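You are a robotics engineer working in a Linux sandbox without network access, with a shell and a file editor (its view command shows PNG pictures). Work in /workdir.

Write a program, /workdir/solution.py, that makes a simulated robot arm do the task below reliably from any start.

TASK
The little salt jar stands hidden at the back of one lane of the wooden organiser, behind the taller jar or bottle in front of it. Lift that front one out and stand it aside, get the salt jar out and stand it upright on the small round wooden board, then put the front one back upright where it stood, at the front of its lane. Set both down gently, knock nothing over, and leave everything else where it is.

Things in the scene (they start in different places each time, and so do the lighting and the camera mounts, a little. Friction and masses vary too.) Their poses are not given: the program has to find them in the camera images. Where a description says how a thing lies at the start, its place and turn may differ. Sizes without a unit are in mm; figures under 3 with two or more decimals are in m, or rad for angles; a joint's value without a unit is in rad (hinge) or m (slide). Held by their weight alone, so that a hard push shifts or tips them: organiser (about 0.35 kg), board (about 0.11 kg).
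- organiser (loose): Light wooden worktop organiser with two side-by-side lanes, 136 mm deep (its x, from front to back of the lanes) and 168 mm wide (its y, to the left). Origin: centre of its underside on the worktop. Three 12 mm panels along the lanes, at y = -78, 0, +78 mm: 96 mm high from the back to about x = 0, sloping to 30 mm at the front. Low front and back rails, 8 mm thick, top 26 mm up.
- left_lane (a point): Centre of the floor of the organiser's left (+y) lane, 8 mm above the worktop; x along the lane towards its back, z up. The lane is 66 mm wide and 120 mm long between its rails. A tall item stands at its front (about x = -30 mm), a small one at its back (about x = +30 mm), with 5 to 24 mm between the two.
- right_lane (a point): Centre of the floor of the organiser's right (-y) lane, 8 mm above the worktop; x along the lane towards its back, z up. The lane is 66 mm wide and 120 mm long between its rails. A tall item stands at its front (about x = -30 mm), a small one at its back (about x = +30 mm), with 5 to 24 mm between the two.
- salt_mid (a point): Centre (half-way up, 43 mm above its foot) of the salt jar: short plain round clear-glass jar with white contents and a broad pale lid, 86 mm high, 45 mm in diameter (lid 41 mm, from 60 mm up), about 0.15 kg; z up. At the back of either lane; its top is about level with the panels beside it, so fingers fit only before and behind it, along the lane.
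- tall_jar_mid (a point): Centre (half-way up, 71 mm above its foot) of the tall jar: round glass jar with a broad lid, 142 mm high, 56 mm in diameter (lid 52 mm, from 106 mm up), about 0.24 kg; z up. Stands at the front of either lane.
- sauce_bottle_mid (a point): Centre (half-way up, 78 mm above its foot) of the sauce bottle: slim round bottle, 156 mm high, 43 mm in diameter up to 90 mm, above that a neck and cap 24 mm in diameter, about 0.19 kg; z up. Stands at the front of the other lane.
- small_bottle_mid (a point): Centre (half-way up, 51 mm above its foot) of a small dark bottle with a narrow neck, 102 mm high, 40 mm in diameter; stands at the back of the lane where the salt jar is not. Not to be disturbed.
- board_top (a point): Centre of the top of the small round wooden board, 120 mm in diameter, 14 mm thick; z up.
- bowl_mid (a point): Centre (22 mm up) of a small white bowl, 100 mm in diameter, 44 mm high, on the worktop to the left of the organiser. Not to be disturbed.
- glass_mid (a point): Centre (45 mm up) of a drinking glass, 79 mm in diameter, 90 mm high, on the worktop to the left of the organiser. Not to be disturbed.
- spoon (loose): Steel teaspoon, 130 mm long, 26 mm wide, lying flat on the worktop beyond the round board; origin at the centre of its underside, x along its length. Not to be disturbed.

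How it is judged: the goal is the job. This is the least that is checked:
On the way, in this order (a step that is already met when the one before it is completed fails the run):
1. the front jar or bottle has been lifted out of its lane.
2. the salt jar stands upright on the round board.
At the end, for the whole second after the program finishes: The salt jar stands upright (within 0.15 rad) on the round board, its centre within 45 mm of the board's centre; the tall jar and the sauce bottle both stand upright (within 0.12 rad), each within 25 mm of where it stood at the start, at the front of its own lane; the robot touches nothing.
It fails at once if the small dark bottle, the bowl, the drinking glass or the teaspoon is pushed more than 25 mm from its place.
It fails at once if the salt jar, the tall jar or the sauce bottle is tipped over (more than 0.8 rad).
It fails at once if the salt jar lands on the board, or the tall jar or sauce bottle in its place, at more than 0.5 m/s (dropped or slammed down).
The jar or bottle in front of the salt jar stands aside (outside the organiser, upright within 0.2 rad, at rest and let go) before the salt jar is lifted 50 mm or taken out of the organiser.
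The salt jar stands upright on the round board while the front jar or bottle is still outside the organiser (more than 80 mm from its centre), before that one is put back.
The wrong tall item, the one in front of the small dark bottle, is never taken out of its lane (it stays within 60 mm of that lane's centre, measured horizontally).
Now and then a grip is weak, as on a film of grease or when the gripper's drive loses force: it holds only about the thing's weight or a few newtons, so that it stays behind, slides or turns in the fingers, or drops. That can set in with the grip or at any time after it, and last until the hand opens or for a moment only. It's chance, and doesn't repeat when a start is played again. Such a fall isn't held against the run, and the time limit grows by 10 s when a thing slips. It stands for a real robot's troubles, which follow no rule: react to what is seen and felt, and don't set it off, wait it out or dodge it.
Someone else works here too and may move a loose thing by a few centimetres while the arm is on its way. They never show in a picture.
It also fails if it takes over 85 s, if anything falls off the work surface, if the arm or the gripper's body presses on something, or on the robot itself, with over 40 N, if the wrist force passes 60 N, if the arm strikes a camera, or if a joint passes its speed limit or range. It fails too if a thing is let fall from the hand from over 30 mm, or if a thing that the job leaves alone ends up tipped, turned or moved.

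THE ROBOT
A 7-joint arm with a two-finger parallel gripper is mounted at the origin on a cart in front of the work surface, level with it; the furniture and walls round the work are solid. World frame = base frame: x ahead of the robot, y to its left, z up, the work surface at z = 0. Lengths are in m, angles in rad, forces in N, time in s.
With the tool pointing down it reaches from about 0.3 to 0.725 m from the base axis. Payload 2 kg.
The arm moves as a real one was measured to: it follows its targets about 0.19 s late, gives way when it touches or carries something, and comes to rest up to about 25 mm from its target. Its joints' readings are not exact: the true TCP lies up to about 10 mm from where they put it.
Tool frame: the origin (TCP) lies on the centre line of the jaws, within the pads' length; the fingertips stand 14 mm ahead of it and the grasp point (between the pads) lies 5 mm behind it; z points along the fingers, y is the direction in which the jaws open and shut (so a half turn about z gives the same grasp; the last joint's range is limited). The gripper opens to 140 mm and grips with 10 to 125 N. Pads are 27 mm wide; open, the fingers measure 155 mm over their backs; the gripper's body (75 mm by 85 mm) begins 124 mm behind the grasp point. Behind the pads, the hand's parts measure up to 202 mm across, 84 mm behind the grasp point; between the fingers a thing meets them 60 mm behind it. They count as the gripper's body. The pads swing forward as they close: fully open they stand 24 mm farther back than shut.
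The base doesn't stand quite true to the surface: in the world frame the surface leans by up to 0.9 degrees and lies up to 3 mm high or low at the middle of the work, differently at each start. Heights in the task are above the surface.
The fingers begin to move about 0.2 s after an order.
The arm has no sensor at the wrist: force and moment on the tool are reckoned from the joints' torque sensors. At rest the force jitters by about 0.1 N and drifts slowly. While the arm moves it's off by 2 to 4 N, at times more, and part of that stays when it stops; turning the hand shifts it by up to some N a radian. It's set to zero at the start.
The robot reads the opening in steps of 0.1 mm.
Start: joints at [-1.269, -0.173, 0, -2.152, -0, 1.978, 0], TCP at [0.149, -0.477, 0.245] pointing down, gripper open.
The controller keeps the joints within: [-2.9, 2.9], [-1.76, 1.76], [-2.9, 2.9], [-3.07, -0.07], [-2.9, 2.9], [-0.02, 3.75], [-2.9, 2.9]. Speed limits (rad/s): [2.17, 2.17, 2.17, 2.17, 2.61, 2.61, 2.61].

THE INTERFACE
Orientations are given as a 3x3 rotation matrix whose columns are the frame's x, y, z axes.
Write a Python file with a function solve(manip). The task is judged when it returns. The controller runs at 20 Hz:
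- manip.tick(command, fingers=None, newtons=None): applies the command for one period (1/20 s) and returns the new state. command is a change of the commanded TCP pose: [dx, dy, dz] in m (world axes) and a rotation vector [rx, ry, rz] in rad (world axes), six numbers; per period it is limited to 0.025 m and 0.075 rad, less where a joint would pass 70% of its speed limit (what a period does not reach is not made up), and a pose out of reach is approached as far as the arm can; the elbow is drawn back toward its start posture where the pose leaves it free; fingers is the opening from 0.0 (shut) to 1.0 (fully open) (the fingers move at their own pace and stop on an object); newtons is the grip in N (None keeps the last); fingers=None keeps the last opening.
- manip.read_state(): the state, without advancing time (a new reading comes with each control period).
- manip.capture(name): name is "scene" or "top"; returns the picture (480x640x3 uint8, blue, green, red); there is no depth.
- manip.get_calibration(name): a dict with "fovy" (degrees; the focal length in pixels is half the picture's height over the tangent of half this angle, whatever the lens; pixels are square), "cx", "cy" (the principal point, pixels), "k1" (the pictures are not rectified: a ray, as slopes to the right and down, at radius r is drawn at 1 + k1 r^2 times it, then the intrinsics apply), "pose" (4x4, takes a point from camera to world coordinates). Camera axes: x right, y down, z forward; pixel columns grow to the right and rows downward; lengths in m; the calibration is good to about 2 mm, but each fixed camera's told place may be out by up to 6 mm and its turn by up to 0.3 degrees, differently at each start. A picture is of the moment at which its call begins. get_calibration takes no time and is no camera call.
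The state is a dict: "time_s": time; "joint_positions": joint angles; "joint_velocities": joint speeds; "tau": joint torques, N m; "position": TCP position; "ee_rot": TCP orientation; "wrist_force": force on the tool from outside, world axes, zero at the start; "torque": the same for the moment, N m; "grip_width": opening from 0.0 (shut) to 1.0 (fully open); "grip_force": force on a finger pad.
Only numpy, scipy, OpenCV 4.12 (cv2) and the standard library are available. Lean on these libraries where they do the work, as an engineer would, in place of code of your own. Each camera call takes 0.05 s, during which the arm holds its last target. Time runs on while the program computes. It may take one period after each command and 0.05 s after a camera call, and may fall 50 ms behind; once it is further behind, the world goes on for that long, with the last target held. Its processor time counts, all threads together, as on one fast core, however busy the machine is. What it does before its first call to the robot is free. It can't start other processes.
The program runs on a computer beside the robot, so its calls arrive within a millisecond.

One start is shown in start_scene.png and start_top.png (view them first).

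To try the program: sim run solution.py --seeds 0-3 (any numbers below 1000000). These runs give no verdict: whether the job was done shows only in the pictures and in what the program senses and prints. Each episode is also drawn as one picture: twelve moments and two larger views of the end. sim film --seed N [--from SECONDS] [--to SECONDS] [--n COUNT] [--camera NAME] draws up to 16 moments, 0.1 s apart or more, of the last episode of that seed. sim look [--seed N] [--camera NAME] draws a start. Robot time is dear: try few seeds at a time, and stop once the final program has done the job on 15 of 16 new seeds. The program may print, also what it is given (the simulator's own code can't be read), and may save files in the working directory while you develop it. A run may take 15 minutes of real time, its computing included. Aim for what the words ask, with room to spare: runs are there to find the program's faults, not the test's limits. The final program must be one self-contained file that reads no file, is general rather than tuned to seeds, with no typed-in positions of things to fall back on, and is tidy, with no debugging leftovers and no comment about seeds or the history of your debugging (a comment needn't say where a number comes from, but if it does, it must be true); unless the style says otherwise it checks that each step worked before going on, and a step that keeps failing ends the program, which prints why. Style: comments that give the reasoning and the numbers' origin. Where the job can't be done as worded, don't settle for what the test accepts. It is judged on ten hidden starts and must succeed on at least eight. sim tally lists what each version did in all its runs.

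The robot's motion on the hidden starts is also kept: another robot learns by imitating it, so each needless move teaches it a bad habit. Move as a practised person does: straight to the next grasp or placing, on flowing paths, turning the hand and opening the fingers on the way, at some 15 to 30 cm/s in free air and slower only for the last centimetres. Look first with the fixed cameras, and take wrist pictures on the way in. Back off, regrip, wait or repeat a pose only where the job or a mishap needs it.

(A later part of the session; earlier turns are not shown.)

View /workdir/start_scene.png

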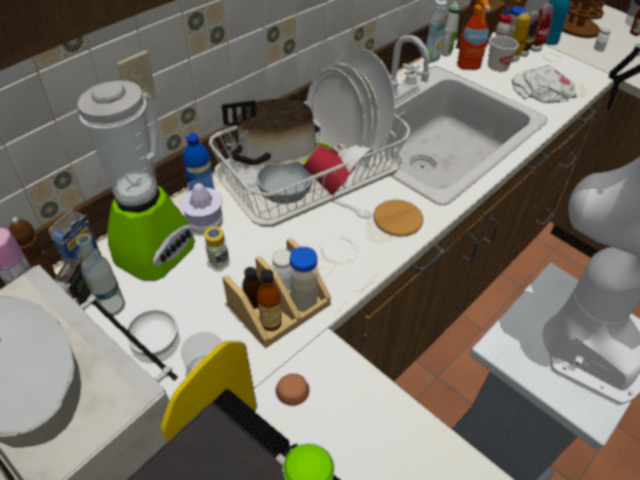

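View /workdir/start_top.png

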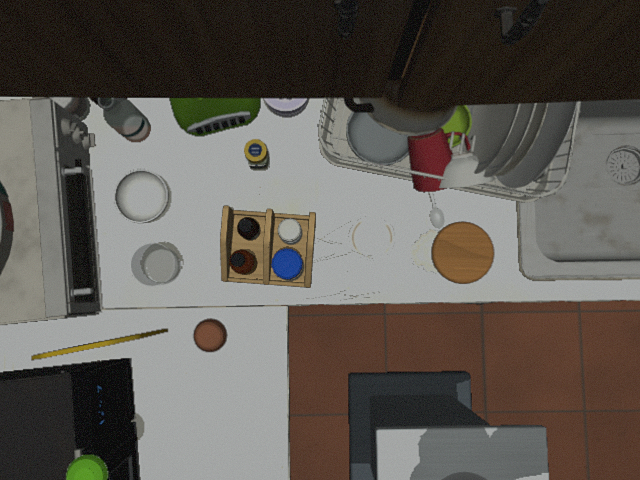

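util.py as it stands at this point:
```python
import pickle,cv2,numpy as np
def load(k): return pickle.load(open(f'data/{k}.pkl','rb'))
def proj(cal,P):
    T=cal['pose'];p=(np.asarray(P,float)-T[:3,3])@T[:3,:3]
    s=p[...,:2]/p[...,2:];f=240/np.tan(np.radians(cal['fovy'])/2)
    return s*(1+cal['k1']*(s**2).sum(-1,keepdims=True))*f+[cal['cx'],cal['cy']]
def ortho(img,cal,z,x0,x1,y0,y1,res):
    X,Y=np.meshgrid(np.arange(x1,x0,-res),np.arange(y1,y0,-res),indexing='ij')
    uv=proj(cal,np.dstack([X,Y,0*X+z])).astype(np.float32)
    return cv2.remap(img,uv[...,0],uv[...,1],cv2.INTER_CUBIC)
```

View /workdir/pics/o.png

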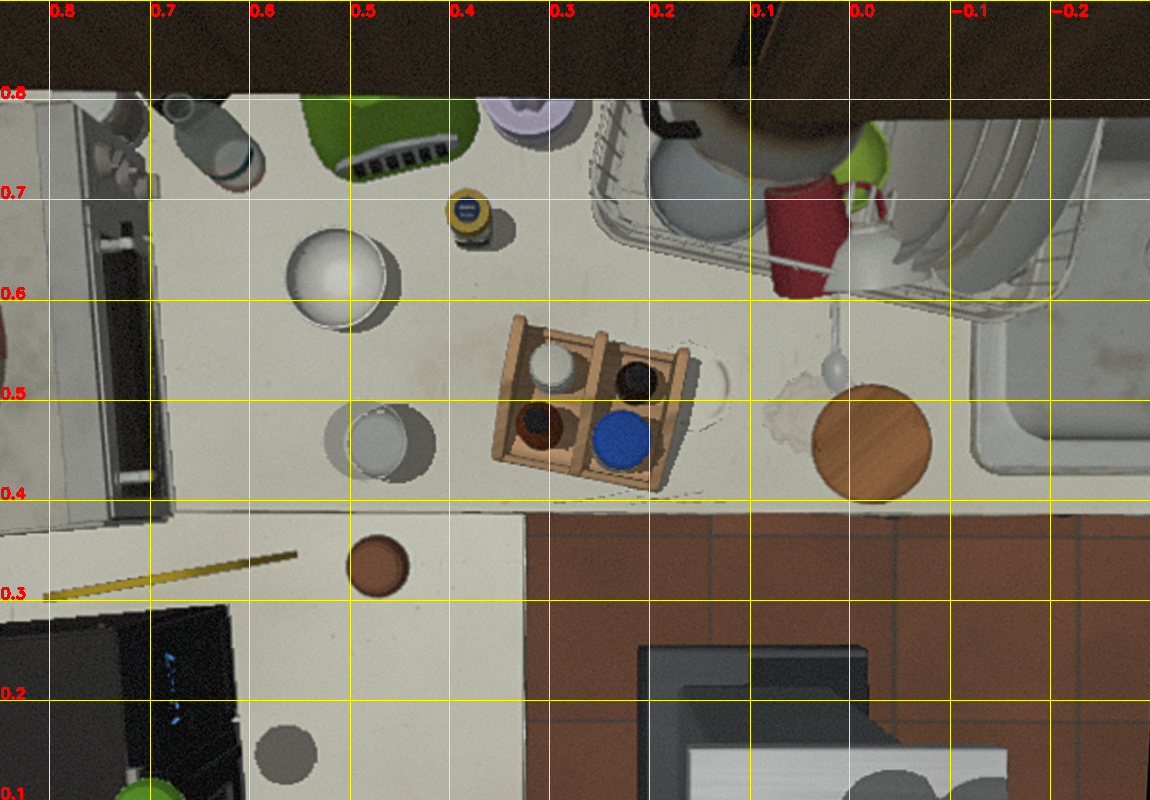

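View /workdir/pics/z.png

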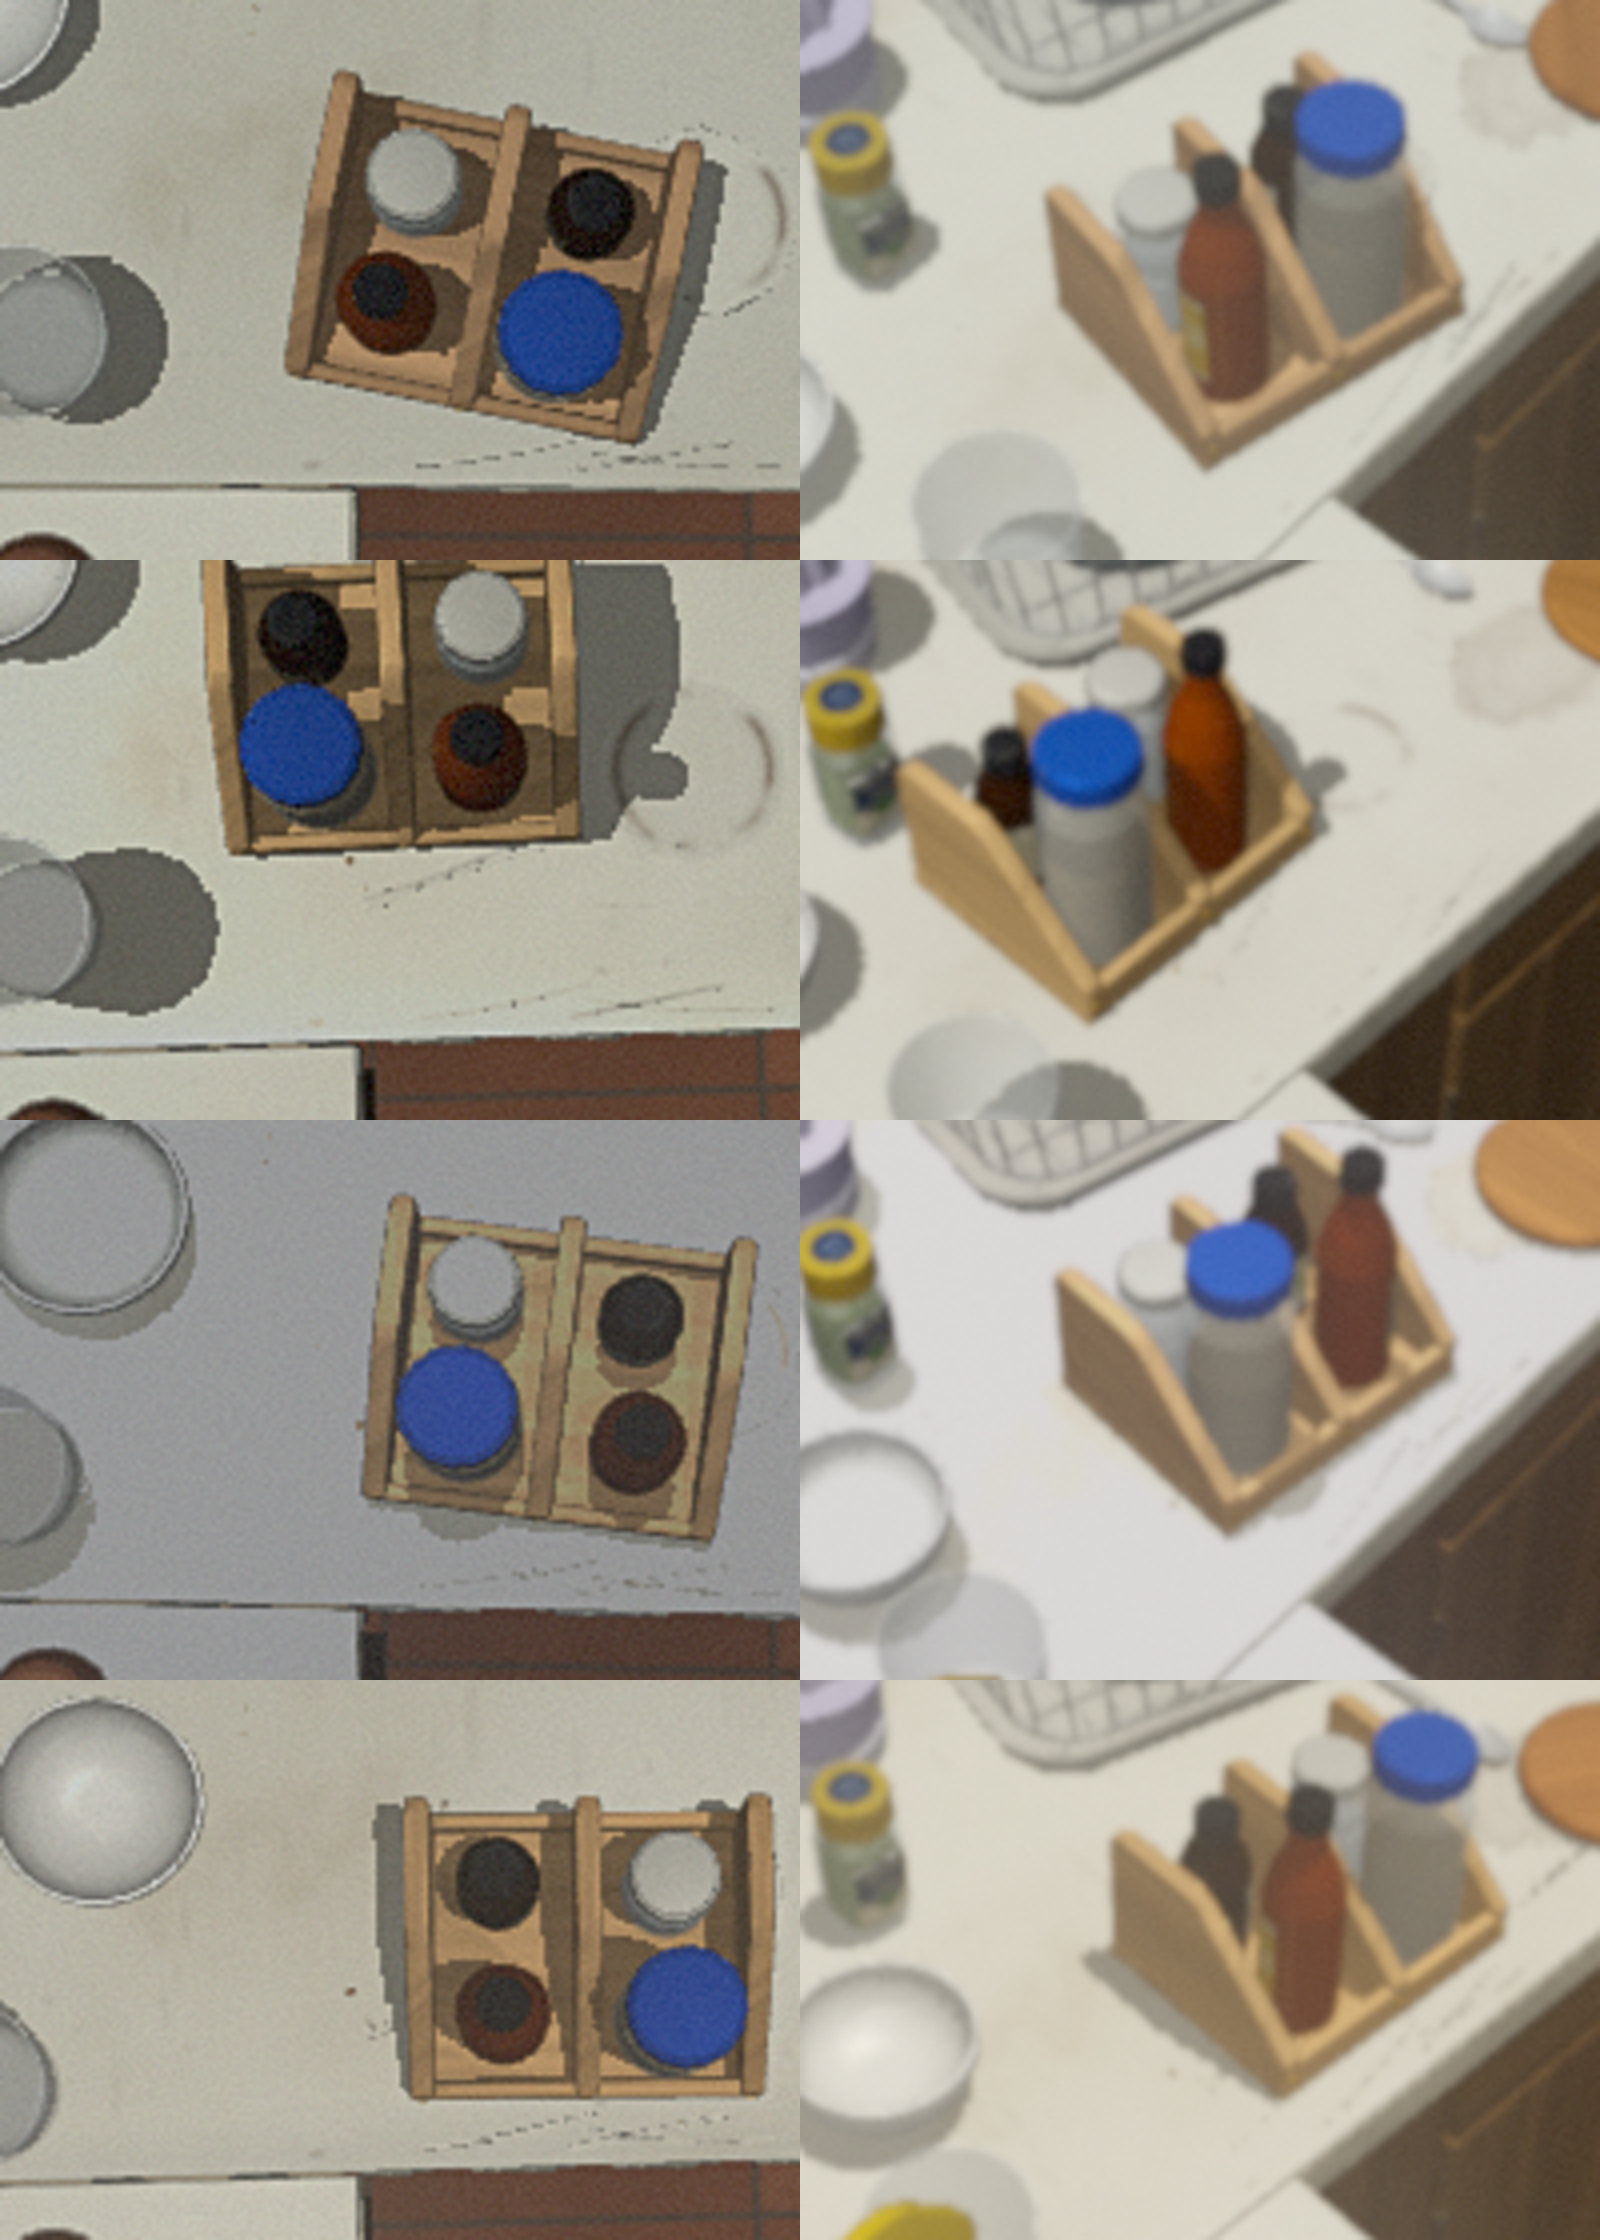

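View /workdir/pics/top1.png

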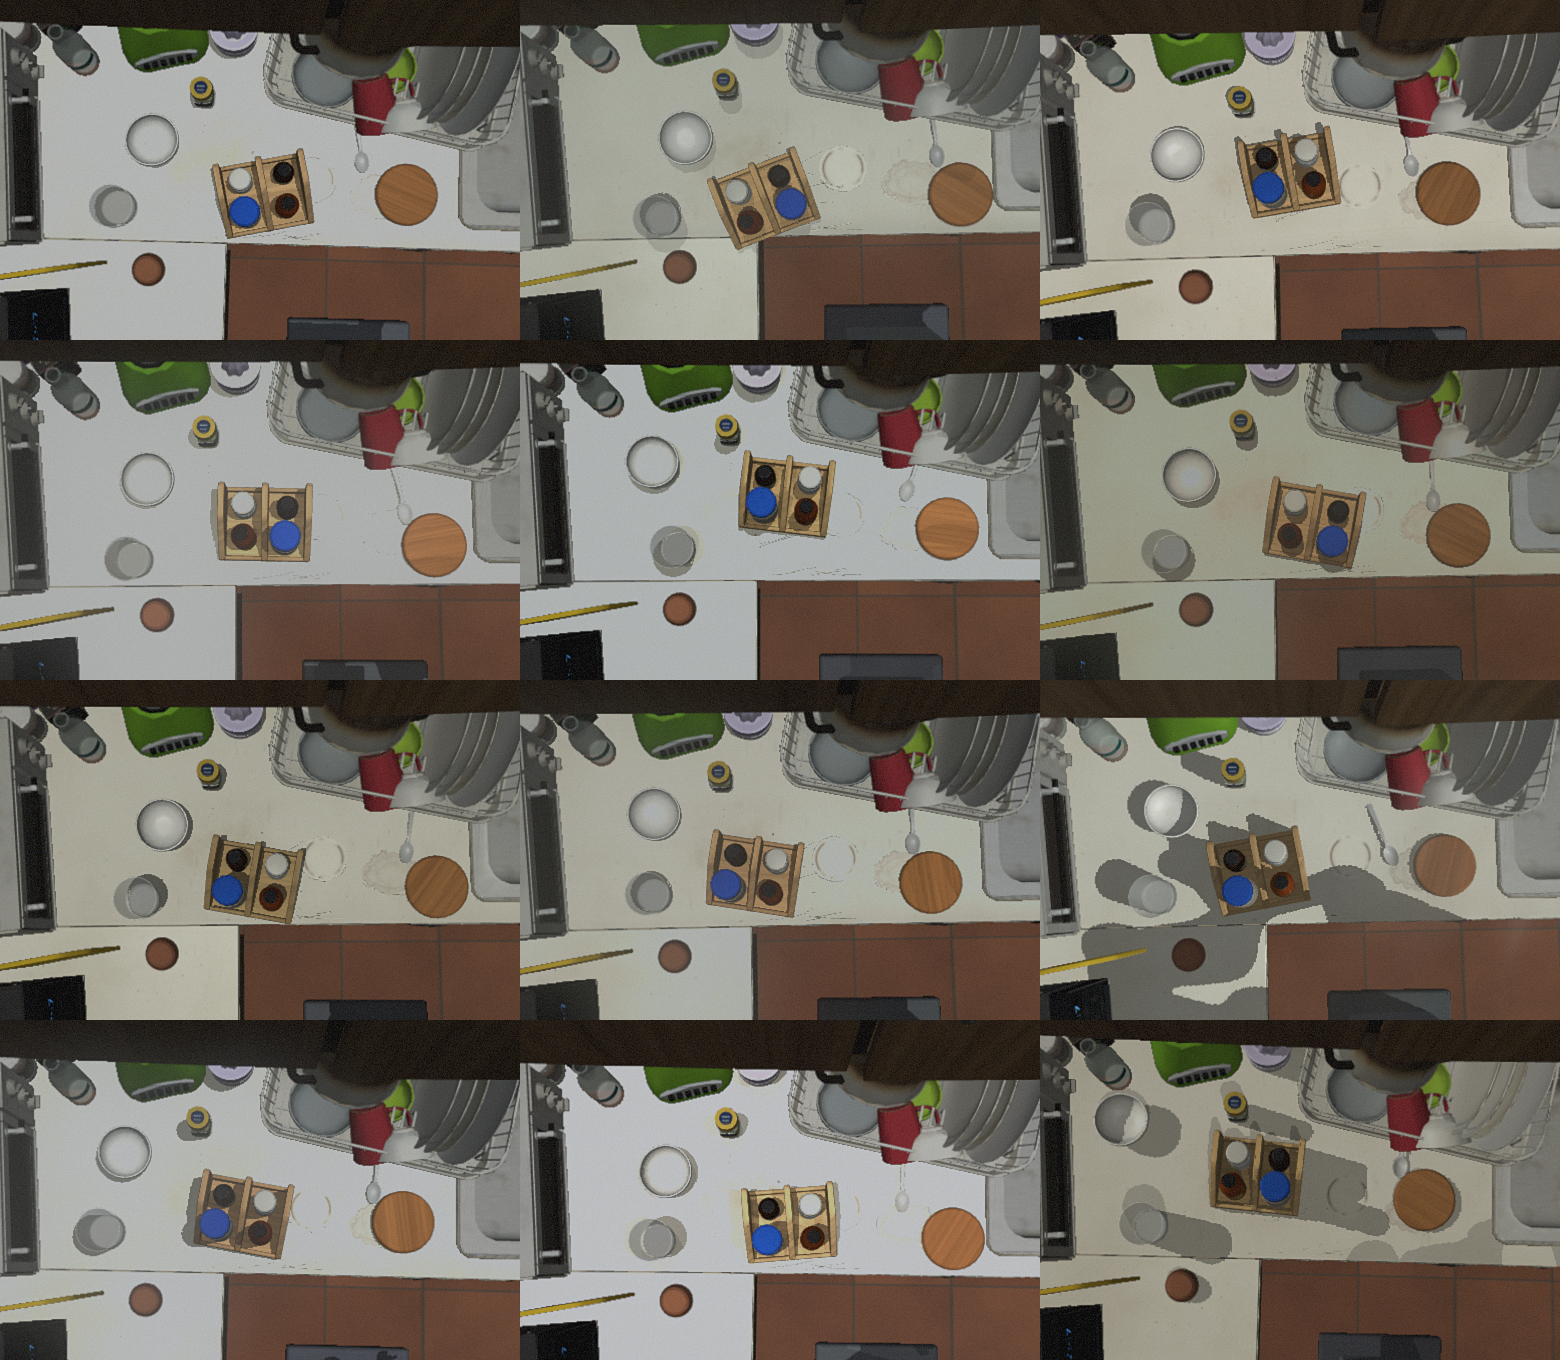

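```bash
cd /workdir; cat >> util.py <<'E'
def ray(cal,uv):
    f=240/np.tan(np.radians(cal['fovy'])/2)
    d=(np.asarray(uv,float)-[cal['cx'],cal['cy']])/f;s=d.copy()
    for _ in range(10): s=d/(1+cal['k1']*(s**2).sum(-1,keepdims=True))
    return np.concatenate([s,np.ones(s.shape[:-1]+(1,))],-1)@cal['pose'][:3,:3].T
E
python3 - <<'E'
from util import *
d=load(1)
c=d['scene_cal'];t=d['top_cal']
for uv in [(8,60),(60,35),(120,5)]:
    r=ray(c,uv)
    for z in (0.4,0.45,0.5,0.55,0.6,0.65):
        p=c['pose'][:3,3]+r*(z-c['pose'][2,3])/r[2]
        print(uv,p.round(3),proj(t,p).round())
g=d['top'].mean(2)
print([ (u,int(np.argmax(np.diff(g[:140,u])))) for u in range(10,640,40)])
cv2.imwrite('pics/z.png',np.vstack([cv2.resize(np.clip(d[k][:140]*2.5,0,255).astype(np.uint8),None,fx=2,fy=2) for k in ('top','scene')]))
E
cat > exp1.py <<'E'
import numpy as np, pickle
from scipy.spatial.transform import Rotation as Ro
def solve(m):
    s=m.read_state(); log=[]; ims=[]
    cp=s['position'].copy(); cR=Ro.from_matrix(s['ee_rot'])
    def down(y): return Ro.from_euler('z',y)*Ro.from_euler('x',np.pi)
    def tick(p,R,f=None):
        nonlocal cp,cR,s
        s=m.tick(np.r_[p-cp,(R*cR.inv()).as_rotvec()],f); cp=p.copy();cR=R
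        log.append((cp,cR.as_matrix(),s))
    def snap():
        ims.append((m.read_state(),m.capture('scene'),m.capture('top')))
    def move(p,yaw,T,f=None,polar=False,hold=0):
        p0=cp.copy();R0=cR;rv=(down(yaw)*R0.inv()).as_rotvec();n=int(T*20);p=np.array(p,float)
        for i in range(1,n+1):
            u=i/n;u=u*u*(3-2*u)
            q=p0+(p-p0)*u
            if polar:
                a0,a1=np.arctan2(p0[1],p0[0]),np.arctan2(p[1],p[0]);r=np.hypot(*p0[:2])*(1-u)+np.hypot(*p[:2])*u;a=a0+(a1-a0)*u
                q[:2]=r*np.cos(a),r*np.sin(a)
            tick(q,Ro.from_rotvec(rv*u)*R0,f)
        for i in range(hold): tick(cp,cR)
    Y=-np.pi/2
    move([.45,-.15,.245],Y,2,0.65,True,15);snap()
    move([.46,.0,.2],Y,1,None,False,15);snap()
    move([.46,.12,.22],Y,1,None,False,15);snap()
    move([.46,.23,.21],Y,1,None,False,15);snap()
    move([.46,.31,.21],Y,1,None,False,15);snap()
    for d in ([.003,0,0],[.003,0,0],[-.006,0,0],[0,.003,0],[0,.003,0],[0,-.006,0],[0,0,.004],[0,0,-.004]):
        move(cp+d,Y,.2,None,False,12)
    move([.53,.30,.21],Y,1,0.3,False,15);snap()
    pickle.dump((log,ims,m.get_calibration('scene'),m.get_calibration('top')),open('data/exp1.pkl','wb'))
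E
sim run exp1.py --seeds 0
python3 - <<'E'
from util import *
from scipy.spatial.transform import Rotation as Ro
np.set_printoptions(precision=2,suppress=True,linewidth=200)
log,ims,cs,ct=pickle.load(open('data/exp1.pkl','rb'))
for cp,cR,s in log[::3]: print('%.2f'%s['time_s'],cp*1e3,(s['position']-cp)*1e3,np.degrees(Ro.from_matrix(s['ee_rot']@cR.T).as_rotvec()),s['wrist_force'],'%.3f'%s['grip_width'])
for s,a,b in ims: print(s['joint_positions'])
rows=[]
for s,a,b in ims:
    for im,c in ((a,cs),(b,ct)): cv2.circle(im,tuple(proj(c,s['position']).round().astype(int).tolist()),2,(0,0,255),-1)
    rows.append(np.hstack([a,b]))
cv2.imwrite('pics/a.png',np.vstack(rows[:3]));cv2.imwrite('pics/b.png',np.vstack(rows[3:]))
E
```

View /workdir/pics/a.png

View /workdir/pics/b.png

View /workdir/pics/z.png

```text
(8, 60) [1.073 0.562 0.4  ] [  91. -206.]
(8, 60) [0.969 0.585 0.45 ] [  62. -150.]
(8, 60) [0.864 0.608 0.5  ] [ 29. -88.]
(8, 60) [0.76  0.631 0.55 ] [ -9. -19.]
(8, 60) [0.655 0.654 0.6  ] [-52.  59.]
(8, 60) [0.551 0.677 0.65 ] [-103.  149.]
(60, 35) [1.082 0.442 0.4  ] [ 180. -211.]
(60, 35) [0.976 0.477 0.45 ] [ 147. -156.]
(60, 35) [0.871 0.511 0.5  ] [110. -94.]
(60, 35) [0.766 0.546 0.55 ] [ 67. -24.]
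(60, 35) [0.66  0.581 0.6  ] [19. 54.]
(60, 35) [0.555 0.615 0.65 ] [-38. 144.]
(120, 5) [1.106 0.284 0.4  ] [ 297. -230.]
(120, 5) [0.998 0.334 0.45 ] [ 258. -173.]
(120, 5) [0.891 0.384 0.5  ] [ 215. -110.]
(120, 5) [0.783 0.434 0.55 ] [166. -40.]
(120, 5) [0.675 0.485 0.6  ] [110.  40.]
(120, 5) [0.567 0.535 0.65 ] [ 45. 131.]
[(10, 82), (50, 83), (90, 90), (130, 83), (170, 99), (210, 121), (250, 109), (290, 111), (330, 82), (370, 99), (410, 119), (450, 107), (490, 88), (530, 112), (570, 129), (610, 61)]
seed 0: ran (19.8 s)
  peaks (forces smoothed over 0.04 s; joint_speed as a share of its limit): {'wrist_N': 1.27, 'joint_speed': 0.33}
seed 0 drawn, picture: /workdir/pics/film_25_0.png
1 run
0.05 [ 148.81 -475.1   239.78] [-0.82 -0.3  -0.01] [0.   0.   0.03] [ 0.09 -0.01 -0.01] 1.000
0.20 [ 160.34 -470.68  239.92] [-12.21  -4.68  -0.15] [0.02 0.01 0.5 ] [-1.04 -0.21 -0.53] 1.000
0.35 [ 183.36 -460.85  240.19] [-29.6  -12.71  -0.43] [0.02 0.1  1.37] [-2.6  -0.41 -0.21] 0.751
0.50 [ 214.88 -445.06  240.59] [-41.68 -21.72  -0.88] [-0.01  0.36  2.1 ] [-1.6  -1.31 -0.55] 0.650
0.65 [ 251.68 -422.81  241.07] [-46.57 -30.75  -1.6 ] [-0.04  0.61  2.74] [-1.45  0.01  0.45] 0.650
0.80 [ 290.51 -394.1   241.61] [-46.45 -39.38  -2.81] [0.02 0.7  3.22] [-0.96 -0.55 -0.6 ] 0.650
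0.95 [ 328.36 -359.66  242.19] [-43.2  -47.01  -4.03] [0.11 0.74 3.53] [-0.97 -0.98 -0.36] 0.650
1.10 [ 362.68 -321.04  242.78] [-37.47 -52.25  -4.34] [0.1  0.75 3.7 ] [-0.06 -0.44 -0.96] 0.650
1.25 [ 391.71 -280.51  243.35] [-29.94 -54.31  -4.02] [0.01 0.73 3.74] [ 0.16 -1.61  0.34] 0.650
1.40 [ 414.54 -240.86  243.87] [-21.77 -52.93  -3.62] [-0.11  0.7   3.63] [ 0.34  0.85 -0.61] 0.650
1.55 [ 431.09 -205.08  244.32] [-13.95 -48.18  -3.35] [-0.25  0.68  3.39] [ 0.79  0.13 -1.09] 0.650
1.70 [ 441.96 -176.16  244.68] [ -7.17 -40.21  -3.13] [-0.4   0.65  3.  ] [ 0.06 -0.77 -0.47] 0.650
1.85 [ 448.03 -156.94  244.92] [ -1.79 -29.2   -2.88] [-0.55  0.62  2.47] [ 1.46 -0.3  -0.71] 0.650
2.00 [ 450. -150.  245.] [  2.36 -15.38  -2.56] [-0.71  0.63  1.8 ] [ 0.1   0.31 -1.71] 0.650
2.15 [ 450. -150.  245.] [ 4.84 -5.12 -2.52] [-0.79  0.63  1.29] [ 0.63  0.81 -1.61] 0.650
2.30 [ 450. -150.  245.] [ 4.79 -3.28 -2.65] [-0.63  0.59  1.  ] [-0.56  0.45 -0.72] 0.650
2.45 [ 450. -150.  245.] [ 4.06 -4.03 -2.38] [-0.38  0.47  0.77] [ 0.34 -0.14 -1.15] 0.650
2.60 [ 450. -150.  245.] [ 3.92 -3.47 -2.06] [-0.15  0.35  0.66] [ 1.32 -0.48 -1.17] 0.650
2.75 [ 450. -150.  245.] [ 4.1  -1.96 -1.8 ] [0.06 0.25 0.6 ] [ 0.53 -1.   -1.03] 0.650
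3.00 [ 450.61 -140.89  242.27] [ 3.67 -9.13  1.1 ] [0.32 0.14 0.54] [ 1.42 -1.13 -0.86] 0.650
3.15 [ 452.16 -117.6   235.28] [  2.07 -26.32   6.09] [0.48 0.35 0.47] [ 0.63 -2.56 -0.79] 0.650
3.30 [454.25 -86.21 225.86] [ -0.29 -38.5    9.29] [0.69 1.09 0.54] [ 0.11 -1.52 -1.55] 0.650
3.45 [456.48 -52.8  215.84] [ -1.49 -42.75  10.51] [0.52 1.72 0.74] [ 0.29 -0.83  1.05] 0.650
3.60 [458.44 -23.44 207.03] [ -1.66 -38.76   9.48] [-0.02  1.97  0.99] [ 0.16 -1.92 -1.57] 0.650
3.75 [459.72  -4.2  201.26] [ -2.16 -27.26   6.17] [-0.47  2.02  1.15] [ 0.56  0.47 -2.04] 0.650
3.90 [460.   0. 200.] [ -2.85 -10.29   1.34] [-0.72  1.95  1.15] [ 0.79  0.37 -1.04] 0.650
4.05 [460.   0. 200.] [-3.27 -1.87 -1.02] [-0.76  1.89  1.05] [ 0.43  1.06 -1.03] 0.650
4.20 [460.   0. 200.] [-3.25 -1.7  -0.99] [-0.6   1.81  0.84] [ 0.68  0.56 -0.57] 0.650
4.35 [460.   0. 200.] [-3.24 -2.54 -0.43] [-0.34  1.74  0.65] [ 0.7  -0.7  -2.03] 0.650
4.50 [460.   0. 200.] [-3.34 -1.78 -0.09] [-0.1   1.68  0.55] [ 1.14 -0.84 -0.74] 0.650
4.75 [460.     0.87 200.15] [-3.59 -0.45  0.03] [0.24 1.62 0.47] [ 0.56 -0.92 -0.59] 0.650
4.90 [460.    12.48 202.08] [ -3.64 -10.78  -1.76] [0.34 1.6  0.41] [ 0.49 -1.06 -1.13] 0.650
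5.05 [460.    33.81 205.64] [ -3.7  -24.32  -5.2 ] [0.35 1.59 0.37] [ 1.22 -1.88 -0.44] 0.650
5.20 [460.  60. 210.] [ -4.29 -32.52  -9.43] [0.29 1.59 0.42] [ 0.67 -1.19 -1.41] 0.650
5.35 [460.    86.19 214.37] [ -3.74 -34.06 -11.37] [0.1  1.28 0.53] [ 0.79 -0.99  0.41] 0.650
5.50 [460.   107.52 217.92] [ -2.27 -28.72 -10.09] [-0.1   0.65  0.64] [ 0.74 -0.35 -1.58] 0.650
5.65 [460.   119.13 219.85] [ -2.31 -17.52  -6.91] [-0.19  0.15  0.68] [ 0.27 -0.5  -0.36] 0.650
5.80 [460. 120. 220.] [-3.31 -4.31 -3.31] [-0.16 -0.05  0.64] [-0.    0.66 -1.15] 0.650
5.95 [460. 120. 220.] [-3.58  0.11 -2.46] [-0.1  -0.07  0.57] [ 1.38 -1.25 -1.04] 0.650
6.10 [460. 120. 220.] [-3.32 -0.82 -2.98] [-0.05  0.02  0.46] [ 0.84  0.65 -1.52] 0.650
6.25 [460. 120. 220.] [-3.06 -1.83 -3.41] [-0.   0.1  0.4] [ 1.28 -0.24 -1.22] 0.650
6.40 [460. 120. 220.] [-3.03 -1.76 -3.49] [0.01 0.13 0.4 ] [ 1.48 -0.19 -1.1 ] 0.650
6.65 [460.   123.08 219.72] [-3.18 -4.33 -3.11] [0.03 0.14 0.41] [ 1.01 -0.04 -0.74] 0.650
6.80 [460.   137.19 218.44] [ -3.38 -16.43  -1.9 ] [0.04 0.16 0.37] [-0.3  -0.61 -0.82] 0.650
6.95 [460.   158.72 216.48] [ -4.3  -27.57  -0.51] [0.07 0.23 0.34] [-0.   -2.19  0.05] 0.650
7.10 [460.   183.22 214.25] [ -5.89 -33.17   0.57] [0.11 0.38 0.35] [ 0.33 -0.45 -0.11] 0.650
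7.25 [460.   206.24 212.16] [ -7.66 -32.61   0.92] [0.03 0.55 0.41] [ 0.76 -2.07 -1.86] 0.650
7.40 [460.   223.32 210.61] [ -9.1  -26.25   0.45] [-0.09  0.7   0.48] [ 0.91 -1.15 -0.34] 0.650
7.55 [460. 230. 210.] [ -9.51 -14.53  -0.84] [-0.17  0.83  0.51] [ 0.61  0.88 -0.53] 0.650
7.70 [460. 230. 210.] [-8.89 -4.65 -2.32] [-0.22  0.93  0.52] [ 1.05  0.23 -0.96] 0.650
7.85 [460. 230. 210.] [-7.77 -2.6  -2.95] [-0.24  0.96  0.49] [ 1.29 -0.23 -0.51] 0.650
8.00 [460. 230. 210.] [-6.7  -3.48 -2.75] [-0.21  0.95  0.41] [ 0.59 -0.25 -0.31] 0.650
8.15 [460. 230. 210.] [-6.36 -3.9  -2.48] [-0.19  0.92  0.39] [ 1.1   0.48 -0.28] 0.650
8.30 [460. 230. 210.] [-6.43 -3.71 -2.33] [-0.19  0.91  0.4 ] [ 0.76  0.08 -0.18] 0.650
8.55 [460.   234.86 210.  ] [-6.59 -8.21 -2.31] [-0.19  0.91  0.4 ] [ 0.48 -0.08 -0.01] 0.650
8.70 [460.   247.28 210.  ] [ -6.72 -17.77  -2.17] [-0.18  0.88  0.37] [ 0.43 -1.01 -0.13] 0.650
8.85 [460.   264.02 210.  ] [ -7.18 -24.47  -1.79] [-0.15  0.78  0.38] [ 0.73 -0.98 -0.26] 0.650
9.00 [460.   281.84 210.  ] [ -7.6  -26.51  -1.56] [-0.09  0.64  0.43] [-0.07 -1.42 -0.07] 0.650
9.15 [460.  297.5 210. ] [ -7.41 -24.39  -1.69] [-0.02  0.5   0.46] [ 1.13  0.15 -0.19] 0.650
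9.30 [460.   307.76 210.  ] [ -6.63 -17.99  -2.18] [0.07 0.38 0.49] [ 1.07 -0.66 -0.72] 0.650
9.45 [460. 310. 210.] [-5.79 -7.65 -2.93] [0.13 0.33 0.51] [ 0.41 -0.45 -0.48] 0.650
9.60 [460. 310. 210.] [-5.22 -1.95 -3.58] [0.13 0.4  0.53] [ 0.   -0.98 -0.08] 0.650
9.75 [460. 310. 210.] [-4.22 -1.76 -3.61] [0.12 0.46 0.45] [ 0.23 -2.01 -0.6 ] 0.650
9.90 [460. 310. 210.] [-3.53 -2.55 -3.29] [0.12 0.46 0.35] [ 0.38 -1.12  0.42] 0.650
10.05 [460. 310. 210.] [-3.44 -2.61 -3.16] [0.11 0.46 0.34] [ 0.06 -1.34  0.51] 0.650
10.30 [460.47 310.   210.  ] [-4.07 -2.39 -3.17] [0.1  0.46 0.37] [ 0.86 -1.32  0.62] 0.650
10.45 [463. 310. 210.] [-6.35 -2.42 -3.07] [0.11 0.45 0.35] [ 0.55 -0.38 -0.01] 0.650
10.60 [463. 310. 210.] [-4.79 -2.66 -2.8 ] [0.12 0.42 0.27] [ 0.63 -0.21  0.29] 0.650
10.75 [463. 310. 210.] [-3.85 -2.71 -2.98] [0.12 0.44 0.21] [ 0.11 -0.11  0.2 ] 0.650
10.90 [463. 310. 210.] [-3.71 -2.52 -3.16] [0.12 0.45 0.22] [0.28 0.16 0.68] 0.650
11.05 [463. 310. 210.] [-3.76 -2.39 -3.14] [0.11 0.45 0.23] [ 0.36 -0.01 -0.05] 0.650
11.20 [465.53 310.   210.  ] [-6.21 -2.37 -3.07] [0.11 0.45 0.23] [ 0.05 -0.09 -0.53] 0.650
11.35 [466. 310. 210.] [-5.44 -2.48 -2.82] [0.12 0.42 0.17] [-1.08  0.36 -1.1 ] 0.650
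11.50 [466. 310. 210.] [-4.12 -2.6  -2.92] [0.12 0.43 0.08] [-0.3   0.15 -1.27] 0.650
11.65 [466. 310. 210.] [-3.77 -2.48 -3.15] [0.11 0.45 0.07] [-0.09  0.47 -0.5 ] 0.650
11.80 [466. 310. 210.] [-3.8  -2.32 -3.17] [0.1  0.45 0.09] [ 0.65  0.26 -0.62] 0.650
11.95 [463. 310. 210.] [-0.81 -2.26 -3.12] [0.1  0.45 0.1 ] [ 0.89  0.07 -1.06] 0.650
12.10 [460. 310. 210.] [ 1.38 -1.81 -3.23] [0.05 0.5  0.18] [ 0.79 -0.48 -0.66] 0.650
12.25 [460. 310. 210.] [-0.02 -0.46 -3.34] [0.01 0.56 0.38] [ 0.49  0.47 -0.45] 0.650
12.40 [460. 310. 210.] [-0.4  -0.03 -3.36] [-0.    0.57  0.44] [-0.07  0.63  0.04] 0.650
12.55 [460. 310. 210.] [-0.24 -0.29 -3.37] [-0.01  0.57  0.41] [0.92 0.52 0.1 ] 0.650
12.70 [460.   310.47 210.  ] [-0.12 -0.93 -3.38] [-0.01  0.56  0.39] [ 1.06  0.8  -0.32] 0.650
12.85 [460. 313. 210.] [-0.27 -3.24 -3.38] [-0.02  0.56  0.41] [ 1.19  0.31 -0.07] 0.650
13.00 [460. 313. 210.] [-1.13 -1.97 -3.38] [-0.02  0.56  0.46] [ 1.71 -0.53 -0.08] 0.650
13.15 [460. 313. 210.] [-1.67 -1.17 -3.38] [-0.02  0.56  0.49] [ 1.87 -0.51 -0.12] 0.650
13.30 [460. 313. 210.] [-1.61 -1.27 -3.39] [-0.03  0.55  0.47] [ 1.17 -1.23 -0.59] 0.650
13.45 [460. 313. 210.] [-1.46 -1.49 -3.39] [-0.03  0.55  0.45] [-0.01 -0.34  0.01] 0.650
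13.60 [460.   315.53 210.  ] [-1.47 -4.01 -3.39] [-0.04  0.55  0.45] [ 0.21 -0.63  0.12] 0.650
13.75 [460. 316. 210.] [-2.14 -3.49 -3.4 ] [-0.04  0.55  0.46] [ 1.67 -0.68 -0.68] 0.650
13.90 [460. 316. 210.] [-2.93 -2.34 -3.4 ] [-0.04  0.55  0.49] [0.49 0.55 0.17] 0.650
14.05 [460. 316. 210.] [-3.01 -2.22 -3.4 ] [-0.05  0.55  0.48] [ 0.02  0.42 -0.01] 0.650
14.20 [460. 316. 210.] [-2.84 -2.47 -3.4 ] [-0.05  0.54  0.45] [ 0.24  0.19 -0.01] 0.650
14.35 [460. 313. 210.] [-2.77  0.42 -3.4 ] [-0.05  0.54  0.44] [-0.    0.16  0.14] 0.650
14.50 [460. 310. 210.] [-2.05  2.38 -3.4 ] [-0.05  0.54  0.31] [0.13 0.52 0.33] 0.650
14.65 [460. 310. 210.] [-0.48  0.06 -3.41] [-0.06  0.54  0.02] [ 0.86 -0.   -1.82] 0.650
14.80 [460. 310. 210.] [ 0.01 -0.67 -3.41] [-0.06  0.54 -0.07] [ 0.54  0.42 -1.45] 0.650
14.95 [460. 310. 210.] [-0.16 -0.42 -3.41] [-0.06  0.53 -0.04] [ 0.74  0.47 -1.52] 0.650
15.10 [460.   310.   210.62] [-0.3  -0.21 -4.04] [-0.06  0.53 -0.01] [ 0.63  0.41 -0.91] 0.650
15.25 [460. 310. 214.] [-0.42 -0.29 -7.45] [-0.08  0.55 -0.01] [ 0.56  0.15 -0.49] 0.650
15.40 [460. 310. 214.] [-0.65 -0.5  -7.17] [-0.12  0.61 -0.01] [ 0.39 -0.28 -1.31] 0.650
15.55 [460. 310. 214.] [-0.54 -0.43 -6.71] [-0.12  0.61 -0.01] [ 0.09 -0.83 -1.51] 0.650
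15.70 [460. 310. 214.] [-0.52 -0.43 -6.63] [-0.12  0.61 -0.01] [ 0.68 -0.45 -1.25] 0.650
15.85 [460. 310. 214.] [-0.54 -0.44 -6.63] [-0.13  0.61 -0.01] [ 0.7  -0.3  -1.27] 0.650
16.00 [460.   310.   210.62] [-0.53 -0.45 -3.26] [-0.13  0.61 -0.01] [ 0.87 -0.28 -1.39] 0.650
16.15 [460. 310. 210.] [-0.52 -0.47 -2.63] [-0.13  0.61 -0.02] [ 0.6  -0.3  -1.52] 0.650
16.30 [460. 310. 210.] [-0.5  -0.5  -2.63] [-0.13  0.61 -0.02] [ 0.74 -0.37 -1.39] 0.650
16.45 [460. 310. 210.] [-0.49 -0.51 -2.63] [-0.13  0.61 -0.02] [ 0.53 -0.19 -1.38] 0.650
16.60 [460. 310. 210.] [-0.49 -0.51 -2.63] [-0.13  0.61 -0.02] [ 0.6  -0.28 -1.08] 0.650
16.75 [461.96 309.72 210.  ] [-2.45 -0.24 -2.63] [-0.13  0.61 -0.02] [ 0.36  0.07 -1.32] 0.650
16.90 [470.94 308.44 210.  ] [-10.98   0.39  -2.63] [-0.13  0.6  -0.1 ] [ 1.45 -0.28 -0.99] 0.579
17.05 [484.64 306.48 210.  ] [-21.07   0.01  -2.32] [-0.11  0.53 -0.49] [0.05 0.97 0.33] 0.315
17.20 [500.23 304.25 210.  ] [-26.15   0.38  -1.49] [-0.    0.25 -0.89] [-0.43 -0.22 -0.94] 0.300
17.35 [514.88 302.16 210.  ] [-26.64   0.67  -1.45] [ 0.03  0.11 -0.98] [ 0.39 -0.41  0.12] 0.300
17.50 [525.75 300.61 210.  ] [-22.46  -0.08  -2.1 ] [-0.02  0.07 -1.01] [ 0.07 -1.12 -1.4 ] 0.300
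17.65 [530. 300. 210.] [-13.9   -1.43  -2.96] [-0.11  0.09 -1.02] [ 0.15 -1.14 -1.57] 0.300
17.80 [530. 300. 210.] [-6.51 -1.84 -3.79] [-0.18  0.14 -1.02] [ 0.11  0.83 -0.1 ] 0.300
17.95 [530. 300. 210.] [-4.52 -1.1  -4.04] [-0.22  0.2  -1.  ] [ 0.85 -0.06 -0.47] 0.300
18.10 [530. 300. 210.] [-4.21 -0.92 -3.52] [-0.23  0.21 -1.  ] [ 1.05 -0.07  0.1 ] 0.300
18.25 [530. 300. 210.] [-4.13 -0.87 -3.17] [-0.23  0.21 -1.  ] [ 0.55 -0.23 -0.58] 0.300
18.40 [530. 300. 210.] [-4.14 -0.88 -3.14] [-0.23  0.21 -1.  ] [ 1.14 -0.71 -0.75] 0.300
[-0.69 -0.25  0.34 -2.22  0.09  1.98  1.17]
[-0.34 -0.25  0.32 -2.33  0.09  2.06  1.49]
[-0.04 -0.24  0.28 -2.29  0.08  2.05  1.76]
[ 0.21 -0.11  0.24 -2.18  0.04  2.05  2.  ]
[ 0.41  0.01  0.18 -2.04  0.    2.04  2.15]
[ 0.54  0.17 -0.02 -1.83  0.    2.    2.1 ]
```

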